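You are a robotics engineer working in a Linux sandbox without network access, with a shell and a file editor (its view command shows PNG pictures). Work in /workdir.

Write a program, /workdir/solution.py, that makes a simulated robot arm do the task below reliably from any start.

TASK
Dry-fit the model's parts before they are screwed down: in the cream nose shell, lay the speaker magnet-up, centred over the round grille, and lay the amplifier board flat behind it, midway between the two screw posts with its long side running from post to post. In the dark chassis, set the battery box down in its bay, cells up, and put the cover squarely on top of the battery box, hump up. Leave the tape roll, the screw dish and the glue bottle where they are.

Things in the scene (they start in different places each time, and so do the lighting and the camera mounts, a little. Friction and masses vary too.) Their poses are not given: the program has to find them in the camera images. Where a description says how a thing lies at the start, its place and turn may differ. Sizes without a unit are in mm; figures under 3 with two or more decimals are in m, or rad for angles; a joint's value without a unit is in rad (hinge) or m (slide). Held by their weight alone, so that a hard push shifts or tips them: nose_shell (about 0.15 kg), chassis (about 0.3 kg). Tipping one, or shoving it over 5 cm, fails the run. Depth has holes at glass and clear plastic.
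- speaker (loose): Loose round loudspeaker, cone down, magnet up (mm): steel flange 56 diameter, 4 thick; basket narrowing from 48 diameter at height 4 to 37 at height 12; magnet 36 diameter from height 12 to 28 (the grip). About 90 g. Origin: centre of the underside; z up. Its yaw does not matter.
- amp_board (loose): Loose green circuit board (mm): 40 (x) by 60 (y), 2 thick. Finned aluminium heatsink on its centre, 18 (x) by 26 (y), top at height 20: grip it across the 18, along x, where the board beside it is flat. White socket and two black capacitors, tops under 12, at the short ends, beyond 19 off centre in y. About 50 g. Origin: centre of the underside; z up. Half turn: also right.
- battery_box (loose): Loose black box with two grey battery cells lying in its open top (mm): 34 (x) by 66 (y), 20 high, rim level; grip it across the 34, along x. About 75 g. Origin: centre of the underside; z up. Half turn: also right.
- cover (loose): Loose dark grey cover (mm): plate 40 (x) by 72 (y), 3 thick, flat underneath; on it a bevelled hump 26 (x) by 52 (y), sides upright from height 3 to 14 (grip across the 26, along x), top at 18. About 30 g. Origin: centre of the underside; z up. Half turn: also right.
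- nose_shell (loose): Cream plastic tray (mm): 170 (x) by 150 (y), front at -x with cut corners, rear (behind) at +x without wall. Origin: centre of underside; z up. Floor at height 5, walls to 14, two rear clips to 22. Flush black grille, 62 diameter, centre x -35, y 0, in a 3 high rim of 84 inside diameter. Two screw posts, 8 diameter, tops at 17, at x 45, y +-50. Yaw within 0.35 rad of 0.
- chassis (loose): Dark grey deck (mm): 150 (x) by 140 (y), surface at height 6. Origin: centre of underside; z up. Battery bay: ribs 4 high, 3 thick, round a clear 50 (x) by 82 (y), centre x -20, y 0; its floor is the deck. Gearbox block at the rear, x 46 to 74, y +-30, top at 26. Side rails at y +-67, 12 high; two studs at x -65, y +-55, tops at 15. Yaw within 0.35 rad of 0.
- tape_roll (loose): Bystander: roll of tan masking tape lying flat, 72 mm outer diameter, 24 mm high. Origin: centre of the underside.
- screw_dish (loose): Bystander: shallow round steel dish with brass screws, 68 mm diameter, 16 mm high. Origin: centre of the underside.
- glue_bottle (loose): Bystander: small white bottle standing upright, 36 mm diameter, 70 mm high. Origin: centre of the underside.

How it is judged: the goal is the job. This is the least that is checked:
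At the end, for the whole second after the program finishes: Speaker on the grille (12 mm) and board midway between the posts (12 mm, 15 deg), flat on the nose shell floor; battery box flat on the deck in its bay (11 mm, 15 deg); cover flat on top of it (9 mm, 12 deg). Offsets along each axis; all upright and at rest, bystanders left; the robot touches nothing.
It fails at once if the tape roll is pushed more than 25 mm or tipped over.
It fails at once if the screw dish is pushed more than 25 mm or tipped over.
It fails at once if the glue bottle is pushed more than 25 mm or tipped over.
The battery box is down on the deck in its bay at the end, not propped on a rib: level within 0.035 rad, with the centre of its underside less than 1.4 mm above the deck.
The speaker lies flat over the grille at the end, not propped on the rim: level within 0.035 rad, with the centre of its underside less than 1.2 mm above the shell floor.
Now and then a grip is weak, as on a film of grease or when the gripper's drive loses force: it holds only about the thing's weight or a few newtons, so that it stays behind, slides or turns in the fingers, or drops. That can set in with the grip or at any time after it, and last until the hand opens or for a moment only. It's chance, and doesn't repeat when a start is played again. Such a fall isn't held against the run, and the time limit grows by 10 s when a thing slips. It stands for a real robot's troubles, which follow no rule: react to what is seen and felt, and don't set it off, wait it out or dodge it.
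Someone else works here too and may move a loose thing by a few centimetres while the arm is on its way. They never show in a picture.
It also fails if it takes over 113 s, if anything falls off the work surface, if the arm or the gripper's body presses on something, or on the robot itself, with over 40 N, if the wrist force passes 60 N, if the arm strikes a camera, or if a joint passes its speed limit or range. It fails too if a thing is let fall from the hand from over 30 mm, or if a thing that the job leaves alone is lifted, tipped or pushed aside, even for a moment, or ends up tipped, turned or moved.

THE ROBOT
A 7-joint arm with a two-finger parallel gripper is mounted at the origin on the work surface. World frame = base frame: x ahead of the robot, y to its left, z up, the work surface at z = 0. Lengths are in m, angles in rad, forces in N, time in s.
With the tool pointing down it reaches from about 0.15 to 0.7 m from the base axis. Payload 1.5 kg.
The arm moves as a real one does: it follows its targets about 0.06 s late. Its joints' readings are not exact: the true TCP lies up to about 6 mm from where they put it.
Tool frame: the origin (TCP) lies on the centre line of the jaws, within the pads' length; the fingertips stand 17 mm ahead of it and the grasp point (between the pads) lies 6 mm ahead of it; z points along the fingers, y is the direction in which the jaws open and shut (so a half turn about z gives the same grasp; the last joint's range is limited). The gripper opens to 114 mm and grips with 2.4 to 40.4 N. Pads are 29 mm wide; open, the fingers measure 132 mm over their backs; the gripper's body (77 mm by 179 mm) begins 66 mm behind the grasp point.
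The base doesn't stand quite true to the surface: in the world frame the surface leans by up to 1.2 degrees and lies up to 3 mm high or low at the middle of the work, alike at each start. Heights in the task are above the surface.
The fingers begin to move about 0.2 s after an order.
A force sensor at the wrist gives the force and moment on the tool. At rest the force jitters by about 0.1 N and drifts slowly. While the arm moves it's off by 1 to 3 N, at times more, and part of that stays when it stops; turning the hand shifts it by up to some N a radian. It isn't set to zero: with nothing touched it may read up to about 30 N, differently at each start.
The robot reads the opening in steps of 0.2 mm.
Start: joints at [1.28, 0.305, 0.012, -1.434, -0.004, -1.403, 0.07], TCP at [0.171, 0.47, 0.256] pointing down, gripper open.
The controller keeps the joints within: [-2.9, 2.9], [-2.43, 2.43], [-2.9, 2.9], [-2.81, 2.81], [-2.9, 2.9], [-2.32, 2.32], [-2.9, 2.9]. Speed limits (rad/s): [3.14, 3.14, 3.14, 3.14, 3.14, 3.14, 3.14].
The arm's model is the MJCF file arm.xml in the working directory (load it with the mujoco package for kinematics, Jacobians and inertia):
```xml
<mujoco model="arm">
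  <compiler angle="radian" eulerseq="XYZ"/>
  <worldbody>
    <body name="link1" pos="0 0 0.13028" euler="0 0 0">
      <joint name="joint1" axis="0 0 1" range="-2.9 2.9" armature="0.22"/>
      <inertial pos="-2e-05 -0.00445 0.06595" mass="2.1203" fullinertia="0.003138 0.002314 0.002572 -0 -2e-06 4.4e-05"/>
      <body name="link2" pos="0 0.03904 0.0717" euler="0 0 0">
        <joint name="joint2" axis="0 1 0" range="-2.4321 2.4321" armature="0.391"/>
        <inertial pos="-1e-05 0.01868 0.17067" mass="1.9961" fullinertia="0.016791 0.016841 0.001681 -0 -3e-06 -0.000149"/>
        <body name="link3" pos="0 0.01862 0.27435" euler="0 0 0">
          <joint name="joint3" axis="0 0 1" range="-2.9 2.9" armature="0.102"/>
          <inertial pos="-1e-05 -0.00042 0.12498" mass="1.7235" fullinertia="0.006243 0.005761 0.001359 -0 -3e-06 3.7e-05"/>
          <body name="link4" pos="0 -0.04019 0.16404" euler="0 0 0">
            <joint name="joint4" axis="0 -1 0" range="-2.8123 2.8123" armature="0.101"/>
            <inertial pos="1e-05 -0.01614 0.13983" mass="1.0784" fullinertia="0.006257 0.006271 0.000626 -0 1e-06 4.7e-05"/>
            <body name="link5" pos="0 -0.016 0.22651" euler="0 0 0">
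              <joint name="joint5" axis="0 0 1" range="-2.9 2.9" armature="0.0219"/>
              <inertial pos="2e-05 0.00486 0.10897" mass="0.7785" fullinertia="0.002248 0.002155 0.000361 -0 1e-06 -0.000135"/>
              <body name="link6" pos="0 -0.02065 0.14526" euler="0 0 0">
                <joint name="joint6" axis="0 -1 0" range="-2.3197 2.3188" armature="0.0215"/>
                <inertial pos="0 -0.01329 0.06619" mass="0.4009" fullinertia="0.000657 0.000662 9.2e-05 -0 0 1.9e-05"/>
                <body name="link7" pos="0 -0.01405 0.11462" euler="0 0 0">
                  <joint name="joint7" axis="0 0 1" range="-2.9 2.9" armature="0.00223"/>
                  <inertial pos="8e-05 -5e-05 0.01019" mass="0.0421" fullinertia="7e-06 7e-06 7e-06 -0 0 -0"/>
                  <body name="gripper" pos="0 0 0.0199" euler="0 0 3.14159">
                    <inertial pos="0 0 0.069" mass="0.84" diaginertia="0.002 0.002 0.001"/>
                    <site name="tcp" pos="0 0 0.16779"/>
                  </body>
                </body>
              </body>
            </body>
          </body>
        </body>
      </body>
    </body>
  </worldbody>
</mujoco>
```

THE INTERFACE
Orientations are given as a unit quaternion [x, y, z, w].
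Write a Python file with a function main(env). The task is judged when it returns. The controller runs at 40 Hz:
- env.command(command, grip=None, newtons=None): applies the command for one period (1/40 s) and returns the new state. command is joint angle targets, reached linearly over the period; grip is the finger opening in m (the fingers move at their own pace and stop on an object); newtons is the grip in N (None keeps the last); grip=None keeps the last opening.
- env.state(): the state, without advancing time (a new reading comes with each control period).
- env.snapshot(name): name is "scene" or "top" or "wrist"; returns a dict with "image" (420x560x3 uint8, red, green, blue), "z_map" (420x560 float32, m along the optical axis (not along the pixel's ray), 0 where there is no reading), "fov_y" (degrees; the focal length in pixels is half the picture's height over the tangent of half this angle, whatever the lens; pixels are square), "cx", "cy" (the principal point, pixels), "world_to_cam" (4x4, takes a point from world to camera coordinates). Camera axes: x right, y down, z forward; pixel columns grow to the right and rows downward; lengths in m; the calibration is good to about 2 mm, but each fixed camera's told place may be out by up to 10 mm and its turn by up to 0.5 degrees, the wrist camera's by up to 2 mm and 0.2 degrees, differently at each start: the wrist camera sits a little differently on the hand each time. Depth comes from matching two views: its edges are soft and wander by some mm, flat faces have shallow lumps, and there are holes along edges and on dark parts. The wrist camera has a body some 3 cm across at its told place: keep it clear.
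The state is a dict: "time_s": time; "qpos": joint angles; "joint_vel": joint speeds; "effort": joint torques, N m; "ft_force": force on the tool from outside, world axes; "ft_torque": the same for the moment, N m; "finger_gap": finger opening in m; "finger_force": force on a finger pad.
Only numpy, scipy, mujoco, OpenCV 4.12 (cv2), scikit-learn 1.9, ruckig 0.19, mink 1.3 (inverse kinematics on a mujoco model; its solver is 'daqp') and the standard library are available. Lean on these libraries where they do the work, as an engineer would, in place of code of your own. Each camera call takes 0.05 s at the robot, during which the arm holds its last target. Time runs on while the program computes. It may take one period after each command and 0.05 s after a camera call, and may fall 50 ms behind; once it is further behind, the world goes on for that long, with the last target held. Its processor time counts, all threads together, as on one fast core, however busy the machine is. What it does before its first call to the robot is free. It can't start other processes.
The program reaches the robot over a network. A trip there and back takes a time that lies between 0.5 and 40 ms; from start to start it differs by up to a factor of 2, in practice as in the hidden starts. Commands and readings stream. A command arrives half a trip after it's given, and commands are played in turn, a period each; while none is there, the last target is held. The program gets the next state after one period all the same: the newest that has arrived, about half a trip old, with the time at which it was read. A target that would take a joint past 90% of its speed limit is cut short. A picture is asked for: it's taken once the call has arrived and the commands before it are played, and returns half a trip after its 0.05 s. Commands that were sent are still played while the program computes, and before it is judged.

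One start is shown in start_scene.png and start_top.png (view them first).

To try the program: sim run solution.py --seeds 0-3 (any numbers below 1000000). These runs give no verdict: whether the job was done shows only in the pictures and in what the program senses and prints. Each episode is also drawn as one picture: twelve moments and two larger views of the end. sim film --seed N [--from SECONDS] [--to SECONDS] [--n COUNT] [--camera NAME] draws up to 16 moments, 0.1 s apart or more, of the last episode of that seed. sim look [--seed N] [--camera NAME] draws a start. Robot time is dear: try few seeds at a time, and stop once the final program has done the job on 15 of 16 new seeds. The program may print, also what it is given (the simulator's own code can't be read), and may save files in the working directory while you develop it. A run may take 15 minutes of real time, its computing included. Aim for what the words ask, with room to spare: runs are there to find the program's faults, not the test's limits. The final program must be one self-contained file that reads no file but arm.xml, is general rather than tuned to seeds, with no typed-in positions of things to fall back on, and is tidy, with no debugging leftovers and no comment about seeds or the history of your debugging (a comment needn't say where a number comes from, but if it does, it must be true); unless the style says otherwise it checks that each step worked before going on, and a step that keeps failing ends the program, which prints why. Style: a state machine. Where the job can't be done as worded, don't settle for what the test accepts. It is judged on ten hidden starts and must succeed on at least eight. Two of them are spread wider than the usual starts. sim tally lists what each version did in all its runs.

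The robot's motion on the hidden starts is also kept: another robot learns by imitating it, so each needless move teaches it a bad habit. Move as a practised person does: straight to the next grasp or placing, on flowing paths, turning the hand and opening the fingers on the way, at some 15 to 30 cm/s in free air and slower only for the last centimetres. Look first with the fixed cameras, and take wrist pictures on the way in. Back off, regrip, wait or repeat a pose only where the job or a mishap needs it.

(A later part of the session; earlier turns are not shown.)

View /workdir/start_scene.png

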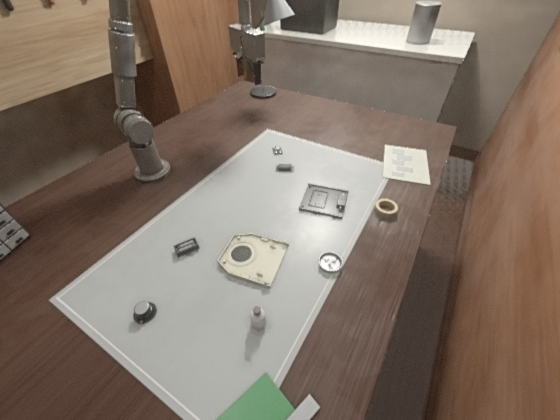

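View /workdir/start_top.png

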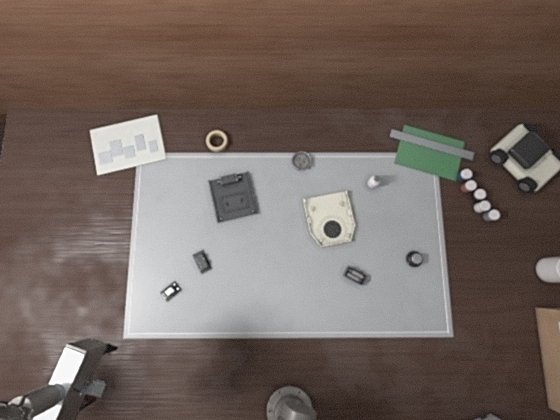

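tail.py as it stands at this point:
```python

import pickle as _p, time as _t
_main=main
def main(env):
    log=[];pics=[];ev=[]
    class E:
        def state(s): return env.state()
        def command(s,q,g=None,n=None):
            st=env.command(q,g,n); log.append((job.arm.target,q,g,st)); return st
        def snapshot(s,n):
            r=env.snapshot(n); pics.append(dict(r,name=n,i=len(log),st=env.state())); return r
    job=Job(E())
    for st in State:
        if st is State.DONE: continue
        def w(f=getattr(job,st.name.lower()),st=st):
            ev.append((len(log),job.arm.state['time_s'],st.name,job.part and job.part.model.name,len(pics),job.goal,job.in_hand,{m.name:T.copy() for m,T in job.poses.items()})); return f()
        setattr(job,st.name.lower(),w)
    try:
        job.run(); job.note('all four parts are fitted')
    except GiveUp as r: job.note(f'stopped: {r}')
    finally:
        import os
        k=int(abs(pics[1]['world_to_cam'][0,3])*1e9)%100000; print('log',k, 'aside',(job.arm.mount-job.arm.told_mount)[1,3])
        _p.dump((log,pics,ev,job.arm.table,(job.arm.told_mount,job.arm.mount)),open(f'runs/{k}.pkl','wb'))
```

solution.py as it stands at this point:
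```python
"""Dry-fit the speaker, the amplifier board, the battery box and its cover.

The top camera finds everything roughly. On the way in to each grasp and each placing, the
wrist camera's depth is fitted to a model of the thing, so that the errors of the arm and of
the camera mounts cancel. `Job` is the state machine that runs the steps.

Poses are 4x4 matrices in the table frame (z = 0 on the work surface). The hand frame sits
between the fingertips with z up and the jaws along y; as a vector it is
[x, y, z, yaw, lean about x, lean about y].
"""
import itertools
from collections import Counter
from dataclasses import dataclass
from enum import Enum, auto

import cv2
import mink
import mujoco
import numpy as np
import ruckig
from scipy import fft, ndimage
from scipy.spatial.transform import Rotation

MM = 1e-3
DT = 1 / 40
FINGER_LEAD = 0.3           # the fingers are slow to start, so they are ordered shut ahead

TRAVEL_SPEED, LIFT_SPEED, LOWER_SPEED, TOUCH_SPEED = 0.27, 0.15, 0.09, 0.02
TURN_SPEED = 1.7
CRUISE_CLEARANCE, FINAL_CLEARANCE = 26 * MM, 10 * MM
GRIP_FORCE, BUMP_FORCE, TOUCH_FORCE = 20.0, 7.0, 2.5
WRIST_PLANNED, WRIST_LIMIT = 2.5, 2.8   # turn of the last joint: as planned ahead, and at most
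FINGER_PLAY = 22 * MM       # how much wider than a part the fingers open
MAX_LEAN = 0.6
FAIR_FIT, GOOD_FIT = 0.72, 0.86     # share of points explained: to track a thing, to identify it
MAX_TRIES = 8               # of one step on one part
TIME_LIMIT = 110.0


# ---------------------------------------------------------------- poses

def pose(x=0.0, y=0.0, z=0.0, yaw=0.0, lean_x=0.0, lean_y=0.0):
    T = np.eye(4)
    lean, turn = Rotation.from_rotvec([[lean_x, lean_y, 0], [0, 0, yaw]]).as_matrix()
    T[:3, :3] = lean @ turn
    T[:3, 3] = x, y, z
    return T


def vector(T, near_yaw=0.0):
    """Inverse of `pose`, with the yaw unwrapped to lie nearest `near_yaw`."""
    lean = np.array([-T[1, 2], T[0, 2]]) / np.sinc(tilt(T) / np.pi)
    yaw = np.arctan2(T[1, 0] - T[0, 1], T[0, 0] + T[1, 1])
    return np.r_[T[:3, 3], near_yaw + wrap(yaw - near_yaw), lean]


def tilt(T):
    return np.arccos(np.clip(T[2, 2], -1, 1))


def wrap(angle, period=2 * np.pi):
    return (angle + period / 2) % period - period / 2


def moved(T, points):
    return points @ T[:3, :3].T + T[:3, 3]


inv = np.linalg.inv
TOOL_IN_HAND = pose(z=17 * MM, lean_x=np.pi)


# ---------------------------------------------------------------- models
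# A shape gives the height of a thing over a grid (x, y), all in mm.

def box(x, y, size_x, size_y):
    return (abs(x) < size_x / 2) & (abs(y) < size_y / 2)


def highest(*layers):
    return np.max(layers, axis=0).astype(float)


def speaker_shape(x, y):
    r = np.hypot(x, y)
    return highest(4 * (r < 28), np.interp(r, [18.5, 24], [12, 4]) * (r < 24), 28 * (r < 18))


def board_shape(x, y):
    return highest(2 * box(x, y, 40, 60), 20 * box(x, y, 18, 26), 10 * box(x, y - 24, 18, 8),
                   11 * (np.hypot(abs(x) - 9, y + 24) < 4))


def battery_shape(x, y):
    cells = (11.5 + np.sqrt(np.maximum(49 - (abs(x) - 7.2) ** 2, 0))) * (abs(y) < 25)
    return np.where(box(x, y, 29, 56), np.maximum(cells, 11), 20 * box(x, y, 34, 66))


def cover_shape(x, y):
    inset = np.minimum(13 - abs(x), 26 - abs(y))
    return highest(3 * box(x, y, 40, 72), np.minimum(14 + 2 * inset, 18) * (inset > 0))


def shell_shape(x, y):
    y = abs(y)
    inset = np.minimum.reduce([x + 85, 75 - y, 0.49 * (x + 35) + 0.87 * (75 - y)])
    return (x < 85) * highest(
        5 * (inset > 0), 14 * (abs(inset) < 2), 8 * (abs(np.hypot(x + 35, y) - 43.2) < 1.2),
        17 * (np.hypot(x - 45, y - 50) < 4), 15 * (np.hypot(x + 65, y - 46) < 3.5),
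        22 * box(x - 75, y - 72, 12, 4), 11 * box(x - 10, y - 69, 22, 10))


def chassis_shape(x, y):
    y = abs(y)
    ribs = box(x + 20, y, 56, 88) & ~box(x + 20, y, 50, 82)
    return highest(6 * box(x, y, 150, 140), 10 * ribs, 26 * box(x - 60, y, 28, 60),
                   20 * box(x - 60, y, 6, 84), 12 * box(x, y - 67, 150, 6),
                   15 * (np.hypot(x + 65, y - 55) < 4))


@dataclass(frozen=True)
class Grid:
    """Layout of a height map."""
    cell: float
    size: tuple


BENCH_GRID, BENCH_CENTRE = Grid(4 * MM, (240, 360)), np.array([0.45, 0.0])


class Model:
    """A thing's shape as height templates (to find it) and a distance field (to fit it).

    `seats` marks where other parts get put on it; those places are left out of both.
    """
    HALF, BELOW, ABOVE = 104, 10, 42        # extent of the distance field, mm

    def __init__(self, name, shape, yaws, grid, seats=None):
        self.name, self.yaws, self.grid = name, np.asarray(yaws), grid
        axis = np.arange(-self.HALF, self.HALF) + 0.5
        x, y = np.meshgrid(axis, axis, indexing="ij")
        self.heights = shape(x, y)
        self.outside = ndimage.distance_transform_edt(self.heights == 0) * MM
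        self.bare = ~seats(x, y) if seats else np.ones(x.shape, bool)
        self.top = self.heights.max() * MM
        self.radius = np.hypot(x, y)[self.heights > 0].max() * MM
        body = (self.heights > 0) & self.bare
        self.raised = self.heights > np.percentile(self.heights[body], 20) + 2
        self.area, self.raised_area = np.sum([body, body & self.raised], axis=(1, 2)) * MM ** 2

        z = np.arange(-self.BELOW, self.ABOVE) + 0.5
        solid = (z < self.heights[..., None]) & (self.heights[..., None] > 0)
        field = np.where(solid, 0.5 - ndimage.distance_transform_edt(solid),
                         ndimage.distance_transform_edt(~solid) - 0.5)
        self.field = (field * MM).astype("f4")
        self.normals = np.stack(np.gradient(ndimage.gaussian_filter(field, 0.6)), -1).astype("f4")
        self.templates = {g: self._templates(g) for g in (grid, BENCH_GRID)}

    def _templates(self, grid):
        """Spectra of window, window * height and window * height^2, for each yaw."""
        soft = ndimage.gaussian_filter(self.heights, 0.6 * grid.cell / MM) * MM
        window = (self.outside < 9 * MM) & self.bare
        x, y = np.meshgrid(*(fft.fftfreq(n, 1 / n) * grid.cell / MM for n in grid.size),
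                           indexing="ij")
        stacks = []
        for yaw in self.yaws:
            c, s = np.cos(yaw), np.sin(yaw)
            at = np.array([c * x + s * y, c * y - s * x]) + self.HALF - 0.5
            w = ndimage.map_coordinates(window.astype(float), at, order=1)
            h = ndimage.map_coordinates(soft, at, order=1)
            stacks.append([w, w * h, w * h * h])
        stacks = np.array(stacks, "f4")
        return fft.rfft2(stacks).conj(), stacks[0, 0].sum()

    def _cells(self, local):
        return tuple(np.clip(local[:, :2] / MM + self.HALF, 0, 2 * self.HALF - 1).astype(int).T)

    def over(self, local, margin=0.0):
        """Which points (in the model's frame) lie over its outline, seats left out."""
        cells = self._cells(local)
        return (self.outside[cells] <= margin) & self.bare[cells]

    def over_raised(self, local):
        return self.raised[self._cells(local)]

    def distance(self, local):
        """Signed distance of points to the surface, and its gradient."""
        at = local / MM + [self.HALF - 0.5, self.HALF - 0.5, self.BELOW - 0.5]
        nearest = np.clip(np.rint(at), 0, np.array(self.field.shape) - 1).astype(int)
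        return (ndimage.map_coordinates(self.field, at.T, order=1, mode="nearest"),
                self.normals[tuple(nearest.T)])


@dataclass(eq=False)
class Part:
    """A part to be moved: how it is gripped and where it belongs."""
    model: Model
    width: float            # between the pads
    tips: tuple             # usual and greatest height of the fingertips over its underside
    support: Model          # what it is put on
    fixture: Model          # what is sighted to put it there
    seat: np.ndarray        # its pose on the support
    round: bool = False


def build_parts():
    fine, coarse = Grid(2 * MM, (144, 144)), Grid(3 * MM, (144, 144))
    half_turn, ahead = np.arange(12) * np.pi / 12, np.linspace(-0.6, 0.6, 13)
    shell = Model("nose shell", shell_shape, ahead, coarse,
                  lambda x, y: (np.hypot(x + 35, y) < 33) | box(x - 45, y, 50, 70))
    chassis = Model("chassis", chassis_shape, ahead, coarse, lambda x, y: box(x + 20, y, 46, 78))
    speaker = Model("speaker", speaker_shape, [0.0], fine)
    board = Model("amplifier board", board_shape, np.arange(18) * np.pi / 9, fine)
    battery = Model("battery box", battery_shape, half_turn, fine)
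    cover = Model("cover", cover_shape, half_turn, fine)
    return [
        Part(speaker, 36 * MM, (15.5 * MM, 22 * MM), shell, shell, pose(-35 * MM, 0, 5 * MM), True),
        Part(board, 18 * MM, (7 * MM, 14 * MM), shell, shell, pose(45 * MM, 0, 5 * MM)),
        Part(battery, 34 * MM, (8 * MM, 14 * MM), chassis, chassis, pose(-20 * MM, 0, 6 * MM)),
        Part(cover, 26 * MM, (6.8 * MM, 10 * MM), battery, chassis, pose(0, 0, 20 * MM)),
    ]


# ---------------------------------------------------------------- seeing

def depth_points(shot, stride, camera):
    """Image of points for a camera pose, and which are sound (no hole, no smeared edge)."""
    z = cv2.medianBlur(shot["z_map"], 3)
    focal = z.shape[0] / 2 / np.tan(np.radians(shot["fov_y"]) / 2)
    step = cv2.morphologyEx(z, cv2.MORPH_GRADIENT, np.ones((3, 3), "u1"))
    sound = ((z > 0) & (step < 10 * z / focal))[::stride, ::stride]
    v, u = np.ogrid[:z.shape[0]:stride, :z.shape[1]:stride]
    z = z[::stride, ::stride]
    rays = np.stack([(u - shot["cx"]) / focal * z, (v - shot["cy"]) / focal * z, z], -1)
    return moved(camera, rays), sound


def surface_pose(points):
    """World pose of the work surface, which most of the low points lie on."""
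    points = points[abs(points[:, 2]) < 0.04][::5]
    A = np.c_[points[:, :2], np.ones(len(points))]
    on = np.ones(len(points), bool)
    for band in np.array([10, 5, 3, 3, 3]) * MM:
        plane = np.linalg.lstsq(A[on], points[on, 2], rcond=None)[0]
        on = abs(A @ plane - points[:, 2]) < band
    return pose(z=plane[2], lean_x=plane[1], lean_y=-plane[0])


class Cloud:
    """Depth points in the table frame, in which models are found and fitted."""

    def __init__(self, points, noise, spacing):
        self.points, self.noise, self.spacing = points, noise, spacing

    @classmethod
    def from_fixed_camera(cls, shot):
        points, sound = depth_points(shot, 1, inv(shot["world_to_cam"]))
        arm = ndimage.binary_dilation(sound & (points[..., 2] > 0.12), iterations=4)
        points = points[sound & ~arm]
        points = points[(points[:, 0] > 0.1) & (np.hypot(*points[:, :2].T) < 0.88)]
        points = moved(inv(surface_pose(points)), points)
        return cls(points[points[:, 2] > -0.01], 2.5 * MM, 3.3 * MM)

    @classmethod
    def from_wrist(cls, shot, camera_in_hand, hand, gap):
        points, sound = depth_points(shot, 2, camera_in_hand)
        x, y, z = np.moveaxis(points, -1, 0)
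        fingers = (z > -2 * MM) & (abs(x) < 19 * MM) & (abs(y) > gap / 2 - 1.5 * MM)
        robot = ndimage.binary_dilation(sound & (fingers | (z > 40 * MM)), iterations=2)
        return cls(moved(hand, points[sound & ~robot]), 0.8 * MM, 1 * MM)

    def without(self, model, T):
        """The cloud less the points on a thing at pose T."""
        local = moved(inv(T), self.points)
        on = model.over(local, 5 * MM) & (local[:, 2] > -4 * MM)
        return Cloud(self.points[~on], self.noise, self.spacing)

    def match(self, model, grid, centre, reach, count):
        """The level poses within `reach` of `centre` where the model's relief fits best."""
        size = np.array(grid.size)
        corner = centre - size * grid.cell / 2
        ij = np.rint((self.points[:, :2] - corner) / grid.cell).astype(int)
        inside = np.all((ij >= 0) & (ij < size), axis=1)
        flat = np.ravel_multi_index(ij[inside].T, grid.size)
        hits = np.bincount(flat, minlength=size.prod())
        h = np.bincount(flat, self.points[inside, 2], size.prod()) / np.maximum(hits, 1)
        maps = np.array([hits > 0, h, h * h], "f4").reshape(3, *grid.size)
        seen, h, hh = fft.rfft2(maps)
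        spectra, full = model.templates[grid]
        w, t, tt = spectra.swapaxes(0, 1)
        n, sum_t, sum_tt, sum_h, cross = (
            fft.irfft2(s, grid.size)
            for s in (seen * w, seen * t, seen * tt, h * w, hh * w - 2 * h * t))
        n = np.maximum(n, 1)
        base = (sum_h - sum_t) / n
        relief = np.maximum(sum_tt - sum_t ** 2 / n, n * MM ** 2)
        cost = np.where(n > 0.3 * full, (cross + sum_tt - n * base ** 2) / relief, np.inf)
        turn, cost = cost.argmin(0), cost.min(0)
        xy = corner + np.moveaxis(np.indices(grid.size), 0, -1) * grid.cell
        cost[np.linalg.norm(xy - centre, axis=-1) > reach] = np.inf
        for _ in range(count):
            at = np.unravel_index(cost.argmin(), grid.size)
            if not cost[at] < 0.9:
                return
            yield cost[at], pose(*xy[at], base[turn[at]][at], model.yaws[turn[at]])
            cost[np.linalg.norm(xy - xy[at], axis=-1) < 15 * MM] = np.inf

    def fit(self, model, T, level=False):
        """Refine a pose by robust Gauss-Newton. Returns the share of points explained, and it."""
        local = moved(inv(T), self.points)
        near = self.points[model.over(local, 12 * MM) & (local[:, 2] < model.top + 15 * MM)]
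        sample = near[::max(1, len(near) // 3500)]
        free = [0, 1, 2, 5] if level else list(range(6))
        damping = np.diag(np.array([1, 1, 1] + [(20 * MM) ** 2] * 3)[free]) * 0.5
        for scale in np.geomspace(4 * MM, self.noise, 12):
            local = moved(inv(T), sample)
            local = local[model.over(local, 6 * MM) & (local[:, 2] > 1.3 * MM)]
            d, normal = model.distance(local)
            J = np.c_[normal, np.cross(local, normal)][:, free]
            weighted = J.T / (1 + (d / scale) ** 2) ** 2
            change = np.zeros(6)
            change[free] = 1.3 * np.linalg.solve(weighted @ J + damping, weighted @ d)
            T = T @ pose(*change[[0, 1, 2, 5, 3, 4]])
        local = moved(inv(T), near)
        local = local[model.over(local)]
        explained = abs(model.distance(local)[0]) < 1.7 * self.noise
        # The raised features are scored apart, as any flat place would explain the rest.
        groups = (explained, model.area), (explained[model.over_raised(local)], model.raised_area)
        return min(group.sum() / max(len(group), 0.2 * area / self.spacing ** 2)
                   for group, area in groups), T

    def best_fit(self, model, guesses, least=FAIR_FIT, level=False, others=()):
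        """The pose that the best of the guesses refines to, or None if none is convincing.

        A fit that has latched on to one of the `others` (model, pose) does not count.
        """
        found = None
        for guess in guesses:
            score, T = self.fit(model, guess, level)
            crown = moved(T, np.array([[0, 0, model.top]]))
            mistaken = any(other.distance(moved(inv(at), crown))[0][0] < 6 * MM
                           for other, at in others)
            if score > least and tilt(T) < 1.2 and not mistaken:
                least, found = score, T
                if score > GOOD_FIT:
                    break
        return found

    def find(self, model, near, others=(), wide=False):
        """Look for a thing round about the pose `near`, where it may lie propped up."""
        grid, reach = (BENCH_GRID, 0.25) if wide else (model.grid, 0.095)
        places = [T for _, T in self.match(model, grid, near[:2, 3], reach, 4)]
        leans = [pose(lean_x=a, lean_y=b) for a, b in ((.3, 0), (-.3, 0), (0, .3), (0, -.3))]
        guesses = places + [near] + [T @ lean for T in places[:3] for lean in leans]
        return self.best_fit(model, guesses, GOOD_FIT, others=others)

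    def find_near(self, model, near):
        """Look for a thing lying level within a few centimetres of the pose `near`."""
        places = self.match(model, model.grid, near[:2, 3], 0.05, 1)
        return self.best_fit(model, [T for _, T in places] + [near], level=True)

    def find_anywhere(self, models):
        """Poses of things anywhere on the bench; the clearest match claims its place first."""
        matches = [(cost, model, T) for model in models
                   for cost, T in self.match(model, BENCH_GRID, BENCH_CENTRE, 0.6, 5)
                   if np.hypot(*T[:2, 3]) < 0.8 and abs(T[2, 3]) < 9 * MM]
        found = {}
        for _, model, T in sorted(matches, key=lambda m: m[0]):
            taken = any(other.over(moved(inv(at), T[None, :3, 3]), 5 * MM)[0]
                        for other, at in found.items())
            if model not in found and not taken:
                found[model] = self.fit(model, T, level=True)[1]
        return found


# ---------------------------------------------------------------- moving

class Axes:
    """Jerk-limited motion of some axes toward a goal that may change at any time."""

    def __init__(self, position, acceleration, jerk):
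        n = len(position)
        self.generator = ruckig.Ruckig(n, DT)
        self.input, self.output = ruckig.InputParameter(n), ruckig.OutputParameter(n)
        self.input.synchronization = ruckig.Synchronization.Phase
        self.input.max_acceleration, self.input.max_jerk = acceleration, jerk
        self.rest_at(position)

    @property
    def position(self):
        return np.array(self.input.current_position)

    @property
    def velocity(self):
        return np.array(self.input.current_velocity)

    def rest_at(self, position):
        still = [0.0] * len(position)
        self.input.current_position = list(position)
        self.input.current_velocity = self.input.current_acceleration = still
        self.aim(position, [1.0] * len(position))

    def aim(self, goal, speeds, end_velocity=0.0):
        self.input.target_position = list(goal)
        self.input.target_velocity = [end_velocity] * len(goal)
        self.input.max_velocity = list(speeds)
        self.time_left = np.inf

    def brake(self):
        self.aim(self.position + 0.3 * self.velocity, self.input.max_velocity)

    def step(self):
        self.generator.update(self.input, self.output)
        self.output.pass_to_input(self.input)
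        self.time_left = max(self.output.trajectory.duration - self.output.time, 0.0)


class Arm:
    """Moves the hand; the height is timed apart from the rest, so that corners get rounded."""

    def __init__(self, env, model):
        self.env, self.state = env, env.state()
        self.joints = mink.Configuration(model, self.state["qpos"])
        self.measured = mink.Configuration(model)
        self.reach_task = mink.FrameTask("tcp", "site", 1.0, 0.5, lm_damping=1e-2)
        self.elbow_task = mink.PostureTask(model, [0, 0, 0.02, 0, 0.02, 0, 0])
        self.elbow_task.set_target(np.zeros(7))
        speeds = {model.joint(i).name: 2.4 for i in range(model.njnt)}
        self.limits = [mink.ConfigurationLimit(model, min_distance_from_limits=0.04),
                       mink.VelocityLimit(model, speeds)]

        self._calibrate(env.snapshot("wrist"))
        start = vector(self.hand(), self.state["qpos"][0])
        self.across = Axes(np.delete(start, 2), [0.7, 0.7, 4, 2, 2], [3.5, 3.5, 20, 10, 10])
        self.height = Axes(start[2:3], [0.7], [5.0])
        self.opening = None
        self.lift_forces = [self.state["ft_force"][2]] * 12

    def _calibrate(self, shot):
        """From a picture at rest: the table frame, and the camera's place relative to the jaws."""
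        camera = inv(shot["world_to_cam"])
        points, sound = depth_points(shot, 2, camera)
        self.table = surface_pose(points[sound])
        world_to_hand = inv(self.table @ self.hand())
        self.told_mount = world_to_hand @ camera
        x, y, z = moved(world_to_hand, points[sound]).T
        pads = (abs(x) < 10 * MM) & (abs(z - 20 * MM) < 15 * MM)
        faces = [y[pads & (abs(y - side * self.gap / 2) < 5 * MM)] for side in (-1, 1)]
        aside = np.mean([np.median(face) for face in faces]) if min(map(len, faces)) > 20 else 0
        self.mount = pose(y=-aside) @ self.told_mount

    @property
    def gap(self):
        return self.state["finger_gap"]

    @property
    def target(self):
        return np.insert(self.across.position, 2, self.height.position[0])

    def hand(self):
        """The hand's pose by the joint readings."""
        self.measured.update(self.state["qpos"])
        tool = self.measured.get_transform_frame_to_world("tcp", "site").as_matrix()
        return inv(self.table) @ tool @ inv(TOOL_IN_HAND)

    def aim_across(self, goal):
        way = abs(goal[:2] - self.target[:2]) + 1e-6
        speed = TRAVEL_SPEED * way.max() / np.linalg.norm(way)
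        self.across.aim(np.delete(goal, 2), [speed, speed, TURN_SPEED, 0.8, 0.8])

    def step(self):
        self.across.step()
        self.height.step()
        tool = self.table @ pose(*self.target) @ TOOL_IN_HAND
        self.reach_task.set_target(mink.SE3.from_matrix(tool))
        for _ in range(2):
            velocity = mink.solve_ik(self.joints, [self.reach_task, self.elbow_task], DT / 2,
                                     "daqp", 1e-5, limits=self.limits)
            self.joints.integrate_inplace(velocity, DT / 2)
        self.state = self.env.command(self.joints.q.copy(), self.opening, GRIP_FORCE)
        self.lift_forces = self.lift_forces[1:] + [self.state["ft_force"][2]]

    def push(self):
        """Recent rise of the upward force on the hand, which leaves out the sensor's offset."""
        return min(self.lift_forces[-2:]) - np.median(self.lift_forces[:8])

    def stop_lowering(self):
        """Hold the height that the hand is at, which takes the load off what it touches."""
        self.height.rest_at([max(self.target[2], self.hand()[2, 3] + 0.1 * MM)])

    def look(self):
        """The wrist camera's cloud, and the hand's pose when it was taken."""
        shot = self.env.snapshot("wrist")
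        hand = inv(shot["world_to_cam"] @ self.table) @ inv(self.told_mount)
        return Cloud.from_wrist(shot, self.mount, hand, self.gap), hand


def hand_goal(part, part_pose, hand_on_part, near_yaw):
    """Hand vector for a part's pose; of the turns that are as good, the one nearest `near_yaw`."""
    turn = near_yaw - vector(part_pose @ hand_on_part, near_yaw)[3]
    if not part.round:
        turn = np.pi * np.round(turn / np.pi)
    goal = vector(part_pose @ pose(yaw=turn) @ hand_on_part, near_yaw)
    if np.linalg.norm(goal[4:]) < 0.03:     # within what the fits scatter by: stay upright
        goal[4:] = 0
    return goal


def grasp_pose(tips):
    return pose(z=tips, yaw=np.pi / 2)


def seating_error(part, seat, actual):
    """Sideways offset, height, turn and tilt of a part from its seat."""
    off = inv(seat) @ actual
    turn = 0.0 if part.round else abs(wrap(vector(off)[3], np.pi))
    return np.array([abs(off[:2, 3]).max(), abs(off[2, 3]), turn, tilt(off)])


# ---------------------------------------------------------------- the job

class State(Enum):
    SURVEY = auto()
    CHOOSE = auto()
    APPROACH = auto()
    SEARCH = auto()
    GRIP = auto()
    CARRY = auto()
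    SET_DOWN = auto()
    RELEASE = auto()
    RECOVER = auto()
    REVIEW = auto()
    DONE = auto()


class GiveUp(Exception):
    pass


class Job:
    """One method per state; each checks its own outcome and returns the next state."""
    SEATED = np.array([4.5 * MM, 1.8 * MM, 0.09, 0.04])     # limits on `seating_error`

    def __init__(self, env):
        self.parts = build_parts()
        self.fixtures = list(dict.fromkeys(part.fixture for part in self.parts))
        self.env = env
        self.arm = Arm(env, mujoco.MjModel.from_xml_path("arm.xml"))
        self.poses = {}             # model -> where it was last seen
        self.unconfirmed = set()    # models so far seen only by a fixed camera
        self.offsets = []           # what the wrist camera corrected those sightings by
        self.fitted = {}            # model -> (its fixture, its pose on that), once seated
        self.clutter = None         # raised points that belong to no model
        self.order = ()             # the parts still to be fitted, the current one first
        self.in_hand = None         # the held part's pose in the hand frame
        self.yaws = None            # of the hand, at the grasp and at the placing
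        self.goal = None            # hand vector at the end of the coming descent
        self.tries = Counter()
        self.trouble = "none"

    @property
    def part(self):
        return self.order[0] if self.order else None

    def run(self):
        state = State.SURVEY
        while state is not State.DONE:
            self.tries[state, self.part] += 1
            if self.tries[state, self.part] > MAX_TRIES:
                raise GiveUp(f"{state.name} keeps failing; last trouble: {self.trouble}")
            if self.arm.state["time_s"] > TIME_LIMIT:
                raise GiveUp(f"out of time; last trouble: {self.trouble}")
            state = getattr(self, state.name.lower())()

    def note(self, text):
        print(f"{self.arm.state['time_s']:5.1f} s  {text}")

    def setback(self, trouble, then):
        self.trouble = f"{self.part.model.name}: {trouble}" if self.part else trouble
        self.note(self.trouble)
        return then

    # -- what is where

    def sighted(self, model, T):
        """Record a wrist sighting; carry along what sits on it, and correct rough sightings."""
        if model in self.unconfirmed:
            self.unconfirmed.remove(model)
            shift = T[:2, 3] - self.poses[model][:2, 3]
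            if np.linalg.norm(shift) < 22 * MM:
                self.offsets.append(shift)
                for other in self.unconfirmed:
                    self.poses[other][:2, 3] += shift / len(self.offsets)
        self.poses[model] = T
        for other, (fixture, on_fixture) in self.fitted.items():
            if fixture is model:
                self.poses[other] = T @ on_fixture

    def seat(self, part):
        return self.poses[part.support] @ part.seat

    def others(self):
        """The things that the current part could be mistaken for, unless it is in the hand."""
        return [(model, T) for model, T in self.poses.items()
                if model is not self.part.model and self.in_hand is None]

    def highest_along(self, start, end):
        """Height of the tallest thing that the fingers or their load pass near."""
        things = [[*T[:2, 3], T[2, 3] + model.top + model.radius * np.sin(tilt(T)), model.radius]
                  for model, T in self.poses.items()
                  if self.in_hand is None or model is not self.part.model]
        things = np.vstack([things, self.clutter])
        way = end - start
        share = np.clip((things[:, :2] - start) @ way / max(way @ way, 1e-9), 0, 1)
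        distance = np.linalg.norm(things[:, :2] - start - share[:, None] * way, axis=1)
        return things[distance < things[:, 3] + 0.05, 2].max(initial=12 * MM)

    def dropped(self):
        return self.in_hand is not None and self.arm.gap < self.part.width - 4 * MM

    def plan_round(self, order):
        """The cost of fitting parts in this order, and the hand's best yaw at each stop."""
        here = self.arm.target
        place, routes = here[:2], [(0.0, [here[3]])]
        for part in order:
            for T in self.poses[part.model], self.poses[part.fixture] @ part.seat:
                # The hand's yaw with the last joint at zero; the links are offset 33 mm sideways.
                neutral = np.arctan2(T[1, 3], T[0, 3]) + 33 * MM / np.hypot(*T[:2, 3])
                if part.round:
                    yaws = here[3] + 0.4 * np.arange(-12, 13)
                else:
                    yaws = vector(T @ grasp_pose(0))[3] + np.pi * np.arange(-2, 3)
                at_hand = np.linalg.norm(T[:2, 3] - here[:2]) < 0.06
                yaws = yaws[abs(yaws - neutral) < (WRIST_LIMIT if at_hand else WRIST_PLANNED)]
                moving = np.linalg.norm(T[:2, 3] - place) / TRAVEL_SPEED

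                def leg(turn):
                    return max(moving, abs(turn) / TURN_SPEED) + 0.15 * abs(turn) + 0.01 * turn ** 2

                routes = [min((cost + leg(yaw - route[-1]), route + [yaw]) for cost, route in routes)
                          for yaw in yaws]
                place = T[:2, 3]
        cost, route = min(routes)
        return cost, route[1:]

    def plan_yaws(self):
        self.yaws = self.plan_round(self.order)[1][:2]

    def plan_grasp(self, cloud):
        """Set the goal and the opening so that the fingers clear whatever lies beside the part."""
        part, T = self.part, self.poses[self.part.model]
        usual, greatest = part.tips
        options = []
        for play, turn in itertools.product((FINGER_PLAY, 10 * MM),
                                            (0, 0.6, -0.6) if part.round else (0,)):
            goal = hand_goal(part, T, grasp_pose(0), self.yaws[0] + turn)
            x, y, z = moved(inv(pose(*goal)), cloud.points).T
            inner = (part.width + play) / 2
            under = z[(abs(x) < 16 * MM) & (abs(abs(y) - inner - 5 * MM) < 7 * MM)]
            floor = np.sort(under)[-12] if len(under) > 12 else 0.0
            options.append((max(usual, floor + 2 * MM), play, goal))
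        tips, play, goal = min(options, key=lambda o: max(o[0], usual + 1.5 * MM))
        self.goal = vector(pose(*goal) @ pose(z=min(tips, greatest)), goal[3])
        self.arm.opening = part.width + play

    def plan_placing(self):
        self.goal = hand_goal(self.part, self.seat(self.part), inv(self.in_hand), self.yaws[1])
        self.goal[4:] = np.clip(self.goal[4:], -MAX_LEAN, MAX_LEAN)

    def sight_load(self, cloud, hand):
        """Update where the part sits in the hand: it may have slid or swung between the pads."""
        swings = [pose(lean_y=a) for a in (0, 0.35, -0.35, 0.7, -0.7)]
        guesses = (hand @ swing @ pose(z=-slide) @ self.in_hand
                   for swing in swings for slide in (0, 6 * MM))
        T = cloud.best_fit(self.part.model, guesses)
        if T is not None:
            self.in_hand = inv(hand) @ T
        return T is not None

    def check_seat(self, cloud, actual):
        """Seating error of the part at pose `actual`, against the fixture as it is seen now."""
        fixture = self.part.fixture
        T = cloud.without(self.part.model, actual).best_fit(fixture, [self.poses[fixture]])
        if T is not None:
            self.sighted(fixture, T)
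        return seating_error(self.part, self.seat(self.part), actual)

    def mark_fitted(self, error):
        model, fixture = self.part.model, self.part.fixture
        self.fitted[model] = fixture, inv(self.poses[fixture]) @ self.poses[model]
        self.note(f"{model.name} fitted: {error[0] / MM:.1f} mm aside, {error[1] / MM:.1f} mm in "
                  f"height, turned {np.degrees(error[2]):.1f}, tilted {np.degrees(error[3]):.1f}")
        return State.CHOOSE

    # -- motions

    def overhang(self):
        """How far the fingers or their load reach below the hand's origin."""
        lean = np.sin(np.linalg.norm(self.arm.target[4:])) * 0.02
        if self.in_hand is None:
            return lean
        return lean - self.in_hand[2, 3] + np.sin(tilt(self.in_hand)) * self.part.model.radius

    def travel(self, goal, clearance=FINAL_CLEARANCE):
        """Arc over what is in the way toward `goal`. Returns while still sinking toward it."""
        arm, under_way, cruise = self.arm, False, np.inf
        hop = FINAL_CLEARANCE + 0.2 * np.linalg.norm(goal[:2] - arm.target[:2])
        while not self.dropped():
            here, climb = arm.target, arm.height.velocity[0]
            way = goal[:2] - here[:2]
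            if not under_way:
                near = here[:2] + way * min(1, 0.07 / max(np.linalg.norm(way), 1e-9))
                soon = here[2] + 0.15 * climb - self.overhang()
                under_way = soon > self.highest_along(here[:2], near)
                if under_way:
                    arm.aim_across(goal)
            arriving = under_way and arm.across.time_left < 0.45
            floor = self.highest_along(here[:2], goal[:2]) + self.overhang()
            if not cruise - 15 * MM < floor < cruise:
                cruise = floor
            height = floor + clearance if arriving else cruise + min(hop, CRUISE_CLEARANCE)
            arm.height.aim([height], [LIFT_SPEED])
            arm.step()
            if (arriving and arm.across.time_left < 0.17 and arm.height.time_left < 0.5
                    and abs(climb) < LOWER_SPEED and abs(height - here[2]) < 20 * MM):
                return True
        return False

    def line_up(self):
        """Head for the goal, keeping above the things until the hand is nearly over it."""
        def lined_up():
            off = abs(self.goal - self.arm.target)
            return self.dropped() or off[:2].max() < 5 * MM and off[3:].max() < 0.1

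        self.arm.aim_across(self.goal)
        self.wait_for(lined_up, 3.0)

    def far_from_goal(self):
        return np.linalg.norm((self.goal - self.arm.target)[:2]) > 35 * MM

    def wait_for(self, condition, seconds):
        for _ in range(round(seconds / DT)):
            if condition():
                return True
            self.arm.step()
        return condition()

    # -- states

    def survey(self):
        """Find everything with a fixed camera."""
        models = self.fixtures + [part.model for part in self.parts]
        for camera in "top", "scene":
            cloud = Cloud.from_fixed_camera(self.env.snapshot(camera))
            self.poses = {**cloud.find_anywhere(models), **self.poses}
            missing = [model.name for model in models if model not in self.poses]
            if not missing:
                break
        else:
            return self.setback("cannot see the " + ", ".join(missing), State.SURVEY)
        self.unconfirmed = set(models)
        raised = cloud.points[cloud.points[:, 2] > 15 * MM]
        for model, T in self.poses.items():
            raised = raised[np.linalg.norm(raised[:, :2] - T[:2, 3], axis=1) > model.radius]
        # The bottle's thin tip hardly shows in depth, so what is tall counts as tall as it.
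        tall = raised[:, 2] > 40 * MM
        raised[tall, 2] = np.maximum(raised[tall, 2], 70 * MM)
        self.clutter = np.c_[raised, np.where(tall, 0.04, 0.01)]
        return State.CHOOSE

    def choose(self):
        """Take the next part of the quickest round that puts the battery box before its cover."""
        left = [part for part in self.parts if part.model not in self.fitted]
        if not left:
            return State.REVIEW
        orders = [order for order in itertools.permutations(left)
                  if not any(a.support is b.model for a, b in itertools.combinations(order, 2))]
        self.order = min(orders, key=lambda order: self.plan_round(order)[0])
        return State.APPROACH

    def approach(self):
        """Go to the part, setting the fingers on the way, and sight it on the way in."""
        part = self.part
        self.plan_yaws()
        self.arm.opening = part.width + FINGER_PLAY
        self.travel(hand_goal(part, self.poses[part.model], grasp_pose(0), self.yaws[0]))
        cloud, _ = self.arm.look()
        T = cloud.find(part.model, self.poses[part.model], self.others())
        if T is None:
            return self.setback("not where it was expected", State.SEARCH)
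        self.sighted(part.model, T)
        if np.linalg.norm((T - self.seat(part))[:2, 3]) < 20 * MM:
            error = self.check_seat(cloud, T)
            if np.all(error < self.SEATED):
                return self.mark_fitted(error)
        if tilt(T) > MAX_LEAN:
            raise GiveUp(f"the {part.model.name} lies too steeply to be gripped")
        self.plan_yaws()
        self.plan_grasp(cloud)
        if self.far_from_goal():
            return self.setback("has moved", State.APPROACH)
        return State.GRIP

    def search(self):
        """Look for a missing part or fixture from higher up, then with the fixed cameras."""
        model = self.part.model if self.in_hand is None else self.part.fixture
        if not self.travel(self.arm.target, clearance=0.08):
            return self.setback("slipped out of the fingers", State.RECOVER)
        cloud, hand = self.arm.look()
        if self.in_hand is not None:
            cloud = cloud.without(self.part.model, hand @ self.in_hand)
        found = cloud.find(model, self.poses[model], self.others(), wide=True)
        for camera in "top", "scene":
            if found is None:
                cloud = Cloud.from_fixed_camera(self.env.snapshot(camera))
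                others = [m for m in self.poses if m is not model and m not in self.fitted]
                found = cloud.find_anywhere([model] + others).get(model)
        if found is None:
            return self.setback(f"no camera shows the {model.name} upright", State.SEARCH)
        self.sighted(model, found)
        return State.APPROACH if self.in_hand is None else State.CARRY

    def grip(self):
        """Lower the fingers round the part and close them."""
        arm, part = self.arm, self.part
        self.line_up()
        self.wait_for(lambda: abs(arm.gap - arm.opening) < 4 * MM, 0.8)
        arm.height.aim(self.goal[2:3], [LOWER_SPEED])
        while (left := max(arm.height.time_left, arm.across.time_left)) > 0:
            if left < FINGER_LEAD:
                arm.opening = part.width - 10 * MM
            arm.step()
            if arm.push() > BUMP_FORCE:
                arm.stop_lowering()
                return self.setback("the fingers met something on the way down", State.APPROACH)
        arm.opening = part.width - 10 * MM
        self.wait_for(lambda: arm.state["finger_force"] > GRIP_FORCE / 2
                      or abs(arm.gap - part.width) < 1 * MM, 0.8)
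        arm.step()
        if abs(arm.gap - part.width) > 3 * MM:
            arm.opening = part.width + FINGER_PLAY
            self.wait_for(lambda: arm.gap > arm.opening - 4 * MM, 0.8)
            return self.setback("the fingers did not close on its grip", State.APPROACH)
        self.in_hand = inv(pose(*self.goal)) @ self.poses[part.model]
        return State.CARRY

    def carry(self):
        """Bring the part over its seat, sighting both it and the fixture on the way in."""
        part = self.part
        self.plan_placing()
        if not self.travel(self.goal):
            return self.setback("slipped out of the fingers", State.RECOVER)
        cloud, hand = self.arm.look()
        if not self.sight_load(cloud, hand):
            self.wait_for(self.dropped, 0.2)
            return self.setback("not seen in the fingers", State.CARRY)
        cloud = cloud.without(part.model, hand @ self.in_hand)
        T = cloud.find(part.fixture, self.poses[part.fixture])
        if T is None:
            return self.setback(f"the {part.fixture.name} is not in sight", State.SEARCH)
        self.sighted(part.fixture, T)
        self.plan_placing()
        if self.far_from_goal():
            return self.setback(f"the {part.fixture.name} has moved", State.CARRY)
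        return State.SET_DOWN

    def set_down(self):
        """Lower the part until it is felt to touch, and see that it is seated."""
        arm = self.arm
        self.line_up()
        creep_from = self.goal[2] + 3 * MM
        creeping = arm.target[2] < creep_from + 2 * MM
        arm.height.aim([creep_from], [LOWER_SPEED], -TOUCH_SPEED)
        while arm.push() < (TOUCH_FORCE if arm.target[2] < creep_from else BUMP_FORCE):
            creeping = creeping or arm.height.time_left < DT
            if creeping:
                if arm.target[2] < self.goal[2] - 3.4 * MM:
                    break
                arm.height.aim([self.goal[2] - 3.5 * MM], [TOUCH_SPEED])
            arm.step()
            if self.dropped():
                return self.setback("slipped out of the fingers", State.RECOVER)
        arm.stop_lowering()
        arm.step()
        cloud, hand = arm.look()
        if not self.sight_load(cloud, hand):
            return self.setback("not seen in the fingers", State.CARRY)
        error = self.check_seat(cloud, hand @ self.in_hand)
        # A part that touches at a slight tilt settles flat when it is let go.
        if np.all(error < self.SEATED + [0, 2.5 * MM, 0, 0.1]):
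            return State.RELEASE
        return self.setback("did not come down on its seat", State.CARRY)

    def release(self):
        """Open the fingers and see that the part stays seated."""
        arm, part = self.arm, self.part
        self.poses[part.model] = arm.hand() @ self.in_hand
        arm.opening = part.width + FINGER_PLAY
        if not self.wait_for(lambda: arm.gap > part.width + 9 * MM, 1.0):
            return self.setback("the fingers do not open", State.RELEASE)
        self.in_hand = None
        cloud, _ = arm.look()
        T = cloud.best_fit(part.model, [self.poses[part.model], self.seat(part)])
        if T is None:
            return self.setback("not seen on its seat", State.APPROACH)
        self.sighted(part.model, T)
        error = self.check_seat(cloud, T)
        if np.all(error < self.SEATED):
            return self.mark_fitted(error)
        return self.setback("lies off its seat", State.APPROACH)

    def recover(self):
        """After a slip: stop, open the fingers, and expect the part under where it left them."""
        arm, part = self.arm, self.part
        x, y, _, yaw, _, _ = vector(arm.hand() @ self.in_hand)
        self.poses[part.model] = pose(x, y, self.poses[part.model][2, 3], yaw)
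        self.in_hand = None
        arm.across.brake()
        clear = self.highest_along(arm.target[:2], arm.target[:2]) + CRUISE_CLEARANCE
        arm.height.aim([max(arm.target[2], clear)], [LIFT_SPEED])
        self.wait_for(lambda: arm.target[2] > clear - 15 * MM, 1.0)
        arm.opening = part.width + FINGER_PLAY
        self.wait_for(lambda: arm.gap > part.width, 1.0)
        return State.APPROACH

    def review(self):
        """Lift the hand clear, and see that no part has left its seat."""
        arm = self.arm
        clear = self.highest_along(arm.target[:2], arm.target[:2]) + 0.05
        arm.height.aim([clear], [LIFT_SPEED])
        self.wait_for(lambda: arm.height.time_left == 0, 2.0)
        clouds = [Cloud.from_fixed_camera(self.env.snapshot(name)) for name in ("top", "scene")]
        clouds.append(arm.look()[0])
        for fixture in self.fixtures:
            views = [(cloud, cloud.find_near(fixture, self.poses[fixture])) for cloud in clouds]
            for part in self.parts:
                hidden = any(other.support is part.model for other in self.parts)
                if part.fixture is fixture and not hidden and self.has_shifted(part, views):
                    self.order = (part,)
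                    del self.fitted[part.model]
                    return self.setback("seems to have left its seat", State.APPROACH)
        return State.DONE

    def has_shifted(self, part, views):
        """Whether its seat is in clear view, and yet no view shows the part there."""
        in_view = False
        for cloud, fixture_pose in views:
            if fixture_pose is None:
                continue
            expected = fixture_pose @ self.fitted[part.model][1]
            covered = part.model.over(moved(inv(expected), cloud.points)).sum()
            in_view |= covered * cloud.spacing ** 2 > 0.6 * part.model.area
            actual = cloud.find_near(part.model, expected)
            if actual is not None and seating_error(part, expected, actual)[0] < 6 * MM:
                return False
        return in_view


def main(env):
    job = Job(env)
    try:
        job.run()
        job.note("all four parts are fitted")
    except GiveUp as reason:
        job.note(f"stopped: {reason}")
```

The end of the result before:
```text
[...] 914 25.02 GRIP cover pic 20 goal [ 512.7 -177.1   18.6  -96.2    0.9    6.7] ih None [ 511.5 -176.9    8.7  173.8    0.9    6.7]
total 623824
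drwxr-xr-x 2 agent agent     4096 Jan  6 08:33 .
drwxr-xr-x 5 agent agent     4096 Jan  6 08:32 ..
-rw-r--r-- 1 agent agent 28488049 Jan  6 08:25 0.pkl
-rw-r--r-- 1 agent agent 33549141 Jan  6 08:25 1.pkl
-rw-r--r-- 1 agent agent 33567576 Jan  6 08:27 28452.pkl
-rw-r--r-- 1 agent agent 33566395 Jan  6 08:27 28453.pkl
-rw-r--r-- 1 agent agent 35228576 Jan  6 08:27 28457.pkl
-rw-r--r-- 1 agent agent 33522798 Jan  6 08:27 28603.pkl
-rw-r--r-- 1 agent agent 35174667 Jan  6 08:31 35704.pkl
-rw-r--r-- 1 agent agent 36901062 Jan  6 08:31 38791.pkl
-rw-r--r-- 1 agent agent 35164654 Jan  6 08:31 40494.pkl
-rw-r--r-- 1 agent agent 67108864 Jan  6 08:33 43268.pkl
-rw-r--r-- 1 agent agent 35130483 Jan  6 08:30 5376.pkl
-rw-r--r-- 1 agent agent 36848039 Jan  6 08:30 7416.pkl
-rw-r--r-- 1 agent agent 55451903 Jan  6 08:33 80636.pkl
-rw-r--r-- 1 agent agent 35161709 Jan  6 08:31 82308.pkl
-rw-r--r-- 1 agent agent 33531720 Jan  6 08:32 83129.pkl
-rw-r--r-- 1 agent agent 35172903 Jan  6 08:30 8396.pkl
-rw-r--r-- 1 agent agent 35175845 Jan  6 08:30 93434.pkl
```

```bash
cd /workdir; python - <<'E'
exec(open('ed.py').read())
rep("    width: float            # between the pads\n","    widths: tuple           # between the pads: gripped across, and (if hemmed in) lengthwise\n")
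between("    return [\n        Part(speaker","\n\n# -----",'''    return [
        Part(speaker, mm(36, 36), mm(15.5, 22), shell, shell, pose(*mm(-35, 0, 5)), round=True),
        Part(board, mm(18, 26), mm(7, 14), shell, shell, pose(*mm(45, 0, 5))),
        Part(battery, mm(34, 66), mm(8, 14), chassis, chassis, pose(*mm(-20, 0, 6))),
        Part(cover, mm(26, 52), mm(6.8, 10), battery, chassis, pose(*mm(0, 0, 20))),
    ]
''')
rep("widths: tuple  ","widths: np.ndarray");rep("tips: tuple  ","tips: np.ndarray")
rep("    widths: np.ndarray         #","    widths: np.ndarray      #");rep("    tips: np.ndarray           #","    tips: np.ndarray        #")
rep('''def pose(x=0.0''','''def mm(*lengths):
    return np.array(lengths) * MM


def pose(x=0.0''')
rep('''        self.raised = self.heights''','''        self.surface = np.stack([x, y, self.heights], -1)[self.heights > 0] * MM
        self.raised = self.heights''')
rep("    def match(self, model, grid, centre, reach, count):\n        \"\"\"The level poses within `reach` of `centre` where the model's relief fits best.\"\"\"",
'''    def match(self, model, grid, centre, reach, count, floor=-np.inf):
        """The level poses within `reach` of `centre` where the model's relief fits best.

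        What lies below `floor` counts as level with it, which brings out a perched thing.
        """''')
rep("        h = np.bincount(flat, self.points[inside, 2], size.prod()) / np.maximum(hits, 1)","        z = np.maximum(self.points[inside, 2], floor)\n        h = np.bincount(flat, z, size.prod()) / np.maximum(hits, 1)")
between("        places = [T for _, T in self.match(model, grid, near[:2, 3], reach, 4)]","    def find_near",'''
        def guesses():
            places = []
            for floor, count in (-np.inf, 4), (14 * MM, 2), (26 * MM, 2):
                for _, T in self.match(model, grid, near[:2, 3], reach, count, floor):
                    places.append(T)
                    yield T
            yield near
            for T in places:
                for lean_x, lean_y in (0.35, 0), (-0.35, 0), (0, 0.45), (0, -0.45):
                    yield T @ pose(lean_x=lean_x, lean_y=lean_y)

        return self.best_fit(model, guesses(), GOOD_FIT, others=others)

''')
between("def hand_goal(","def seating_error",'''def neutral_yaw(T):
    """The hand's yaw over pose T with the last joint at zero; the links are offset sideways."""
    return np.arctan2(T[1, 3], T[0, 3]) + 33 * MM / np.hypot(*T[:2, 3])


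def hand_goal(part, part_pose, hand_on_part, near_yaw):
    """Hand vector for a part's pose; of the turns that are as good, the one nearest `near_yaw`."""
    slack = WRIST_LIMIT - (0 if part.round else np.pi / 2)
    neutral = neutral_yaw(part_pose)
    near_yaw = np.clip(near_yaw, neutral - slack, neutral + slack)
    turn = near_yaw - vector(part_pose @ hand_on_part, near_yaw)[3]
    if not part.round:
        turn = np.pi * np.round(turn / np.pi)
    goal = vector(part_pose @ pose(yaw=turn) @ hand_on_part, near_yaw)
    lean = np.linalg.norm(goal[4:])
    goal[4:] *= 0 if lean < FIT_SCATTER else min(1, MAX_LEAN / lean)
    return goal


def grasp_pose(tips=0.0, lengthwise=False):
    """The hand's pose on a part."""
    return pose(z=tips, yaw=0 if lengthwise else np.pi / 2)


''')
s=s.replace("grasp_pose(0)","grasp_pose()")
rep("MAX_LEAN = 0.6\n","FIT_SCATTER, MAX_LEAN = 0.03, 0.45      # the hand follows a tilt that lies between these\nMAX_TILT = 0.9              # of a part that can still be gripped\n")
rep("tilt(T) > MAX_LEAN","tilt(T) > MAX_TILT")
rep('''                # The hand's yaw with the last joint at zero; the links are offset 33 mm sideways.
                neutral = np.arctan2(T[1, 3], T[0, 3]) + 33 * MM / np.hypot(*T[:2, 3])
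''','')
rep('''                at_hand = np.linalg.norm(T[:2, 3] - here[:2]) < 0.06
                yaws = yaws[abs(yaws - neutral) < (WRIST_LIMIT if at_hand else WRIST_PLANNED)]
''','''                yaws = yaws[abs(yaws - neutral_yaw(T)) < WRIST_PLANNED]
''')
between("    def plan_yaws(","    def sight_load",'''    def yaw_for(self, T, planned):
        """The planned yaw, unless the hand is there already and should turn as little as it can."""
        here = self.arm.target
        return here[3] if np.linalg.norm(T[:2, 3] - here[:2]) < 0.06 else planned

    def plan_grasp(self, cloud):
        """Choose the grasp whose fingers best clear whatever lies beside the part."""
        part, T = self.part, self.poses[self.part.model]
        usual, greatest = part.tips
        around = np.vstack([cloud.points] + [moved(at, model.surface) for model, at in self.others()
                                             if model not in self.unconfirmed])
        around = around[np.linalg.norm(around[:, :2] - T[:2, 3], axis=1) < 0.07]
        yaw = self.yaw_for(T, self.yaws[0])
        options = []
        for lengthwise, play in itertools.product((False, True), (FINGER_PLAY, 9 * MM)):
            width = part.widths[int(lengthwise)]
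            turn = np.pi / 2 if lengthwise and part.round else 0
            goal = hand_goal(part, T, grasp_pose(usual, lengthwise), yaw + turn)
            x, y, z = moved(inv(pose(*goal)), around).T
            under = z[(abs(x) < 16 * MM) & (abs(abs(y) - (width + play) / 2 - 5 * MM) < 7 * MM)]
            rise = np.sort(under)[-12] + 2 * MM if len(under) > 12 else 0.0
            rise = rise if rise > 1.5 * MM else 0.0
            blocked = usual + rise > greatest + 2 * MM
            goal = vector(pose(*goal) @ pose(z=min(rise, greatest - usual)), goal[3])
            options.append(((blocked, lengthwise, rise), goal, width, play))
        options.sort(key=lambda option: option[0])
        _, self.goal, self.width, play = options[self.misses[part] % len(options)]
        self.arm.opening = self.width + play

    def plan_placing(self):
        seat = self.seat(self.part)
        self.goal = hand_goal(self.part, seat, inv(self.in_hand), self.yaw_for(seat, self.yaws[1]))

''')
rep('''        self.order = min(orders, key=lambda order: self.plan_round(order)[0])
''','''        (_, self.yaws), self.order = min(((self.plan_round(order), order) for order in orders),
                                         key=lambda plan: plan[0][0])
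''')
rep('''        part = self.part
        self.plan_yaws()
        self.arm.opening = part.width + FINGER_PLAY
        self.travel(hand_goal(part, self.poses[part.model], grasp_pose(), self.yaws[0]))
''','''        part, T = self.part, self.poses[self.part.model]
        self.travel(hand_goal(part, T, grasp_pose(), self.yaw_for(T, self.yaws[0])),
                    opening=part.widths[0] + FINGER_PLAY)
''')
rep("T = cloud.find(part.model, self.poses[part.model], self.others())","T = cloud.find(part.model, T, self.others())")
rep("        self.plan_yaws()\n","")
rep("def travel(self, goal, clearance=FINAL_CLEARANCE):","def travel(self, goal, opening=None, clearance=FINAL_CLEARANCE):")
rep('''                if under_way:
                    arm.aim_across(goal)
''','''                if under_way:
                    arm.aim_across(goal)
                    arm.opening = opening or arm.opening
''')
rep('''                others = [m for m in self.poses if m is not model and m not in self.fitted]
                found = cloud.find_anywhere([model] + others).get(model)''','''                found = cloud.find_anywhere(list(self.poses)).get(model)''')
between("    def grip(","    def carry(",'''    def grip(self):
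        """Lower the fingers round the part and close them."""
        arm, opening, shut = self.arm, self.arm.opening, self.width - 10 * MM
        self.line_up()
        self.wait_for(lambda: abs(arm.gap - opening) < 3 * MM, 1.0)
        arm.height.aim(self.goal[2:3], [LOWER_SPEED])
        while (left := max(arm.height.time_left, arm.across.time_left)) > 0:
            if left < FINGER_LEAD:
                arm.opening = shut
            arm.step()
            if arm.push() > BUMP_FORCE:
                arm.stop_lowering()
                return self.missed("the fingers met something on the way down", opening)
        arm.opening = shut
        self.wait_for(lambda: arm.state["finger_force"] > GRIP_FORCE / 2
                      or abs(arm.gap - self.width) < 1 * MM, 0.8)
        arm.step()
        if not self.wait_for(lambda: abs(arm.gap - self.width) < 3 * MM, 0.3):
            return self.missed("the fingers did not close on its grip", opening)
        _, _, tips, turn, _, _ = vector(inv(self.poses[self.part.model]) @ pose(*self.goal))
        self.in_hand = inv(pose(z=tips, yaw=turn))
        return State.CARRY

    def missed(self, trouble, opening):
        """Let go after a failed grasp; the next try takes another one."""
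        self.misses[self.part] += 1
        self.arm.opening = opening
        self.wait_for(lambda: self.arm.gap > opening - 3 * MM, 0.8)
        return self.setback(trouble, State.APPROACH)

''')
s=s.replace("self.part.width ","self.width ").replace("part.width ","self.width ").replace("part.width,","self.width,")
rep("        self.tries = Counter()\n","        self.width = None           # of the part between the pads\n        self.tries, self.misses = Counter(), Counter()\n")
rep("# of the hand, at the grasp and at the placing","# planned for the hand: at the grasp, at the placing, and so on")
rep('''                    self.order = (part,)
                    del self.fitted[part.model]
                    return self.setback("seems to have left its seat", State.APPROACH)''','''                    del self.fitted[part.model]
                    return self.setback(f"the {part.model.name} has left its seat", State.CHOOSE)''')
rep('''        if not left:
            return State.REVIEW''','''        if not left:
            self.order = ()
            return State.REVIEW''')
save()
E
grep -n "\.width\b" solution.py; sed -i 's/self.part.width/self.width/' inj.py; sed -i "s/pics.append(dict(r,name=n/pics.append(dict(r,image=r['image'][::2,::2].copy(),name=n/; s/_p.dump((log,pics,/_p.dump((log,pics[:50],/" tail.py; rm runs/43268.pkl
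```

```text
586:        self.width = None           # of the part between the pads
648:        return self.in_hand is not None and self.arm.gap < self.width - 4 * MM
698:        _, self.goal, self.width, play = options[self.misses[part] % len(options)]
699:        self.arm.opening = self.width + play
860:        arm, opening, shut = self.arm, self.arm.opening, self.width - 10 * MM
873:                      or abs(arm.gap - self.width) < 1 * MM, 0.8)
875:        if not self.wait_for(lambda: abs(arm.gap - self.width) < 3 * MM, 0.3):
939:        arm.opening = self.width + FINGER_PLAY
940:        if not self.wait_for(lambda: arm.gap > self.width + 9 * MM, 1.0):
963:        arm.opening = self.width + FINGER_PLAY
964:        self.wait_for(lambda: arm.gap > self.width, 1.0)
```

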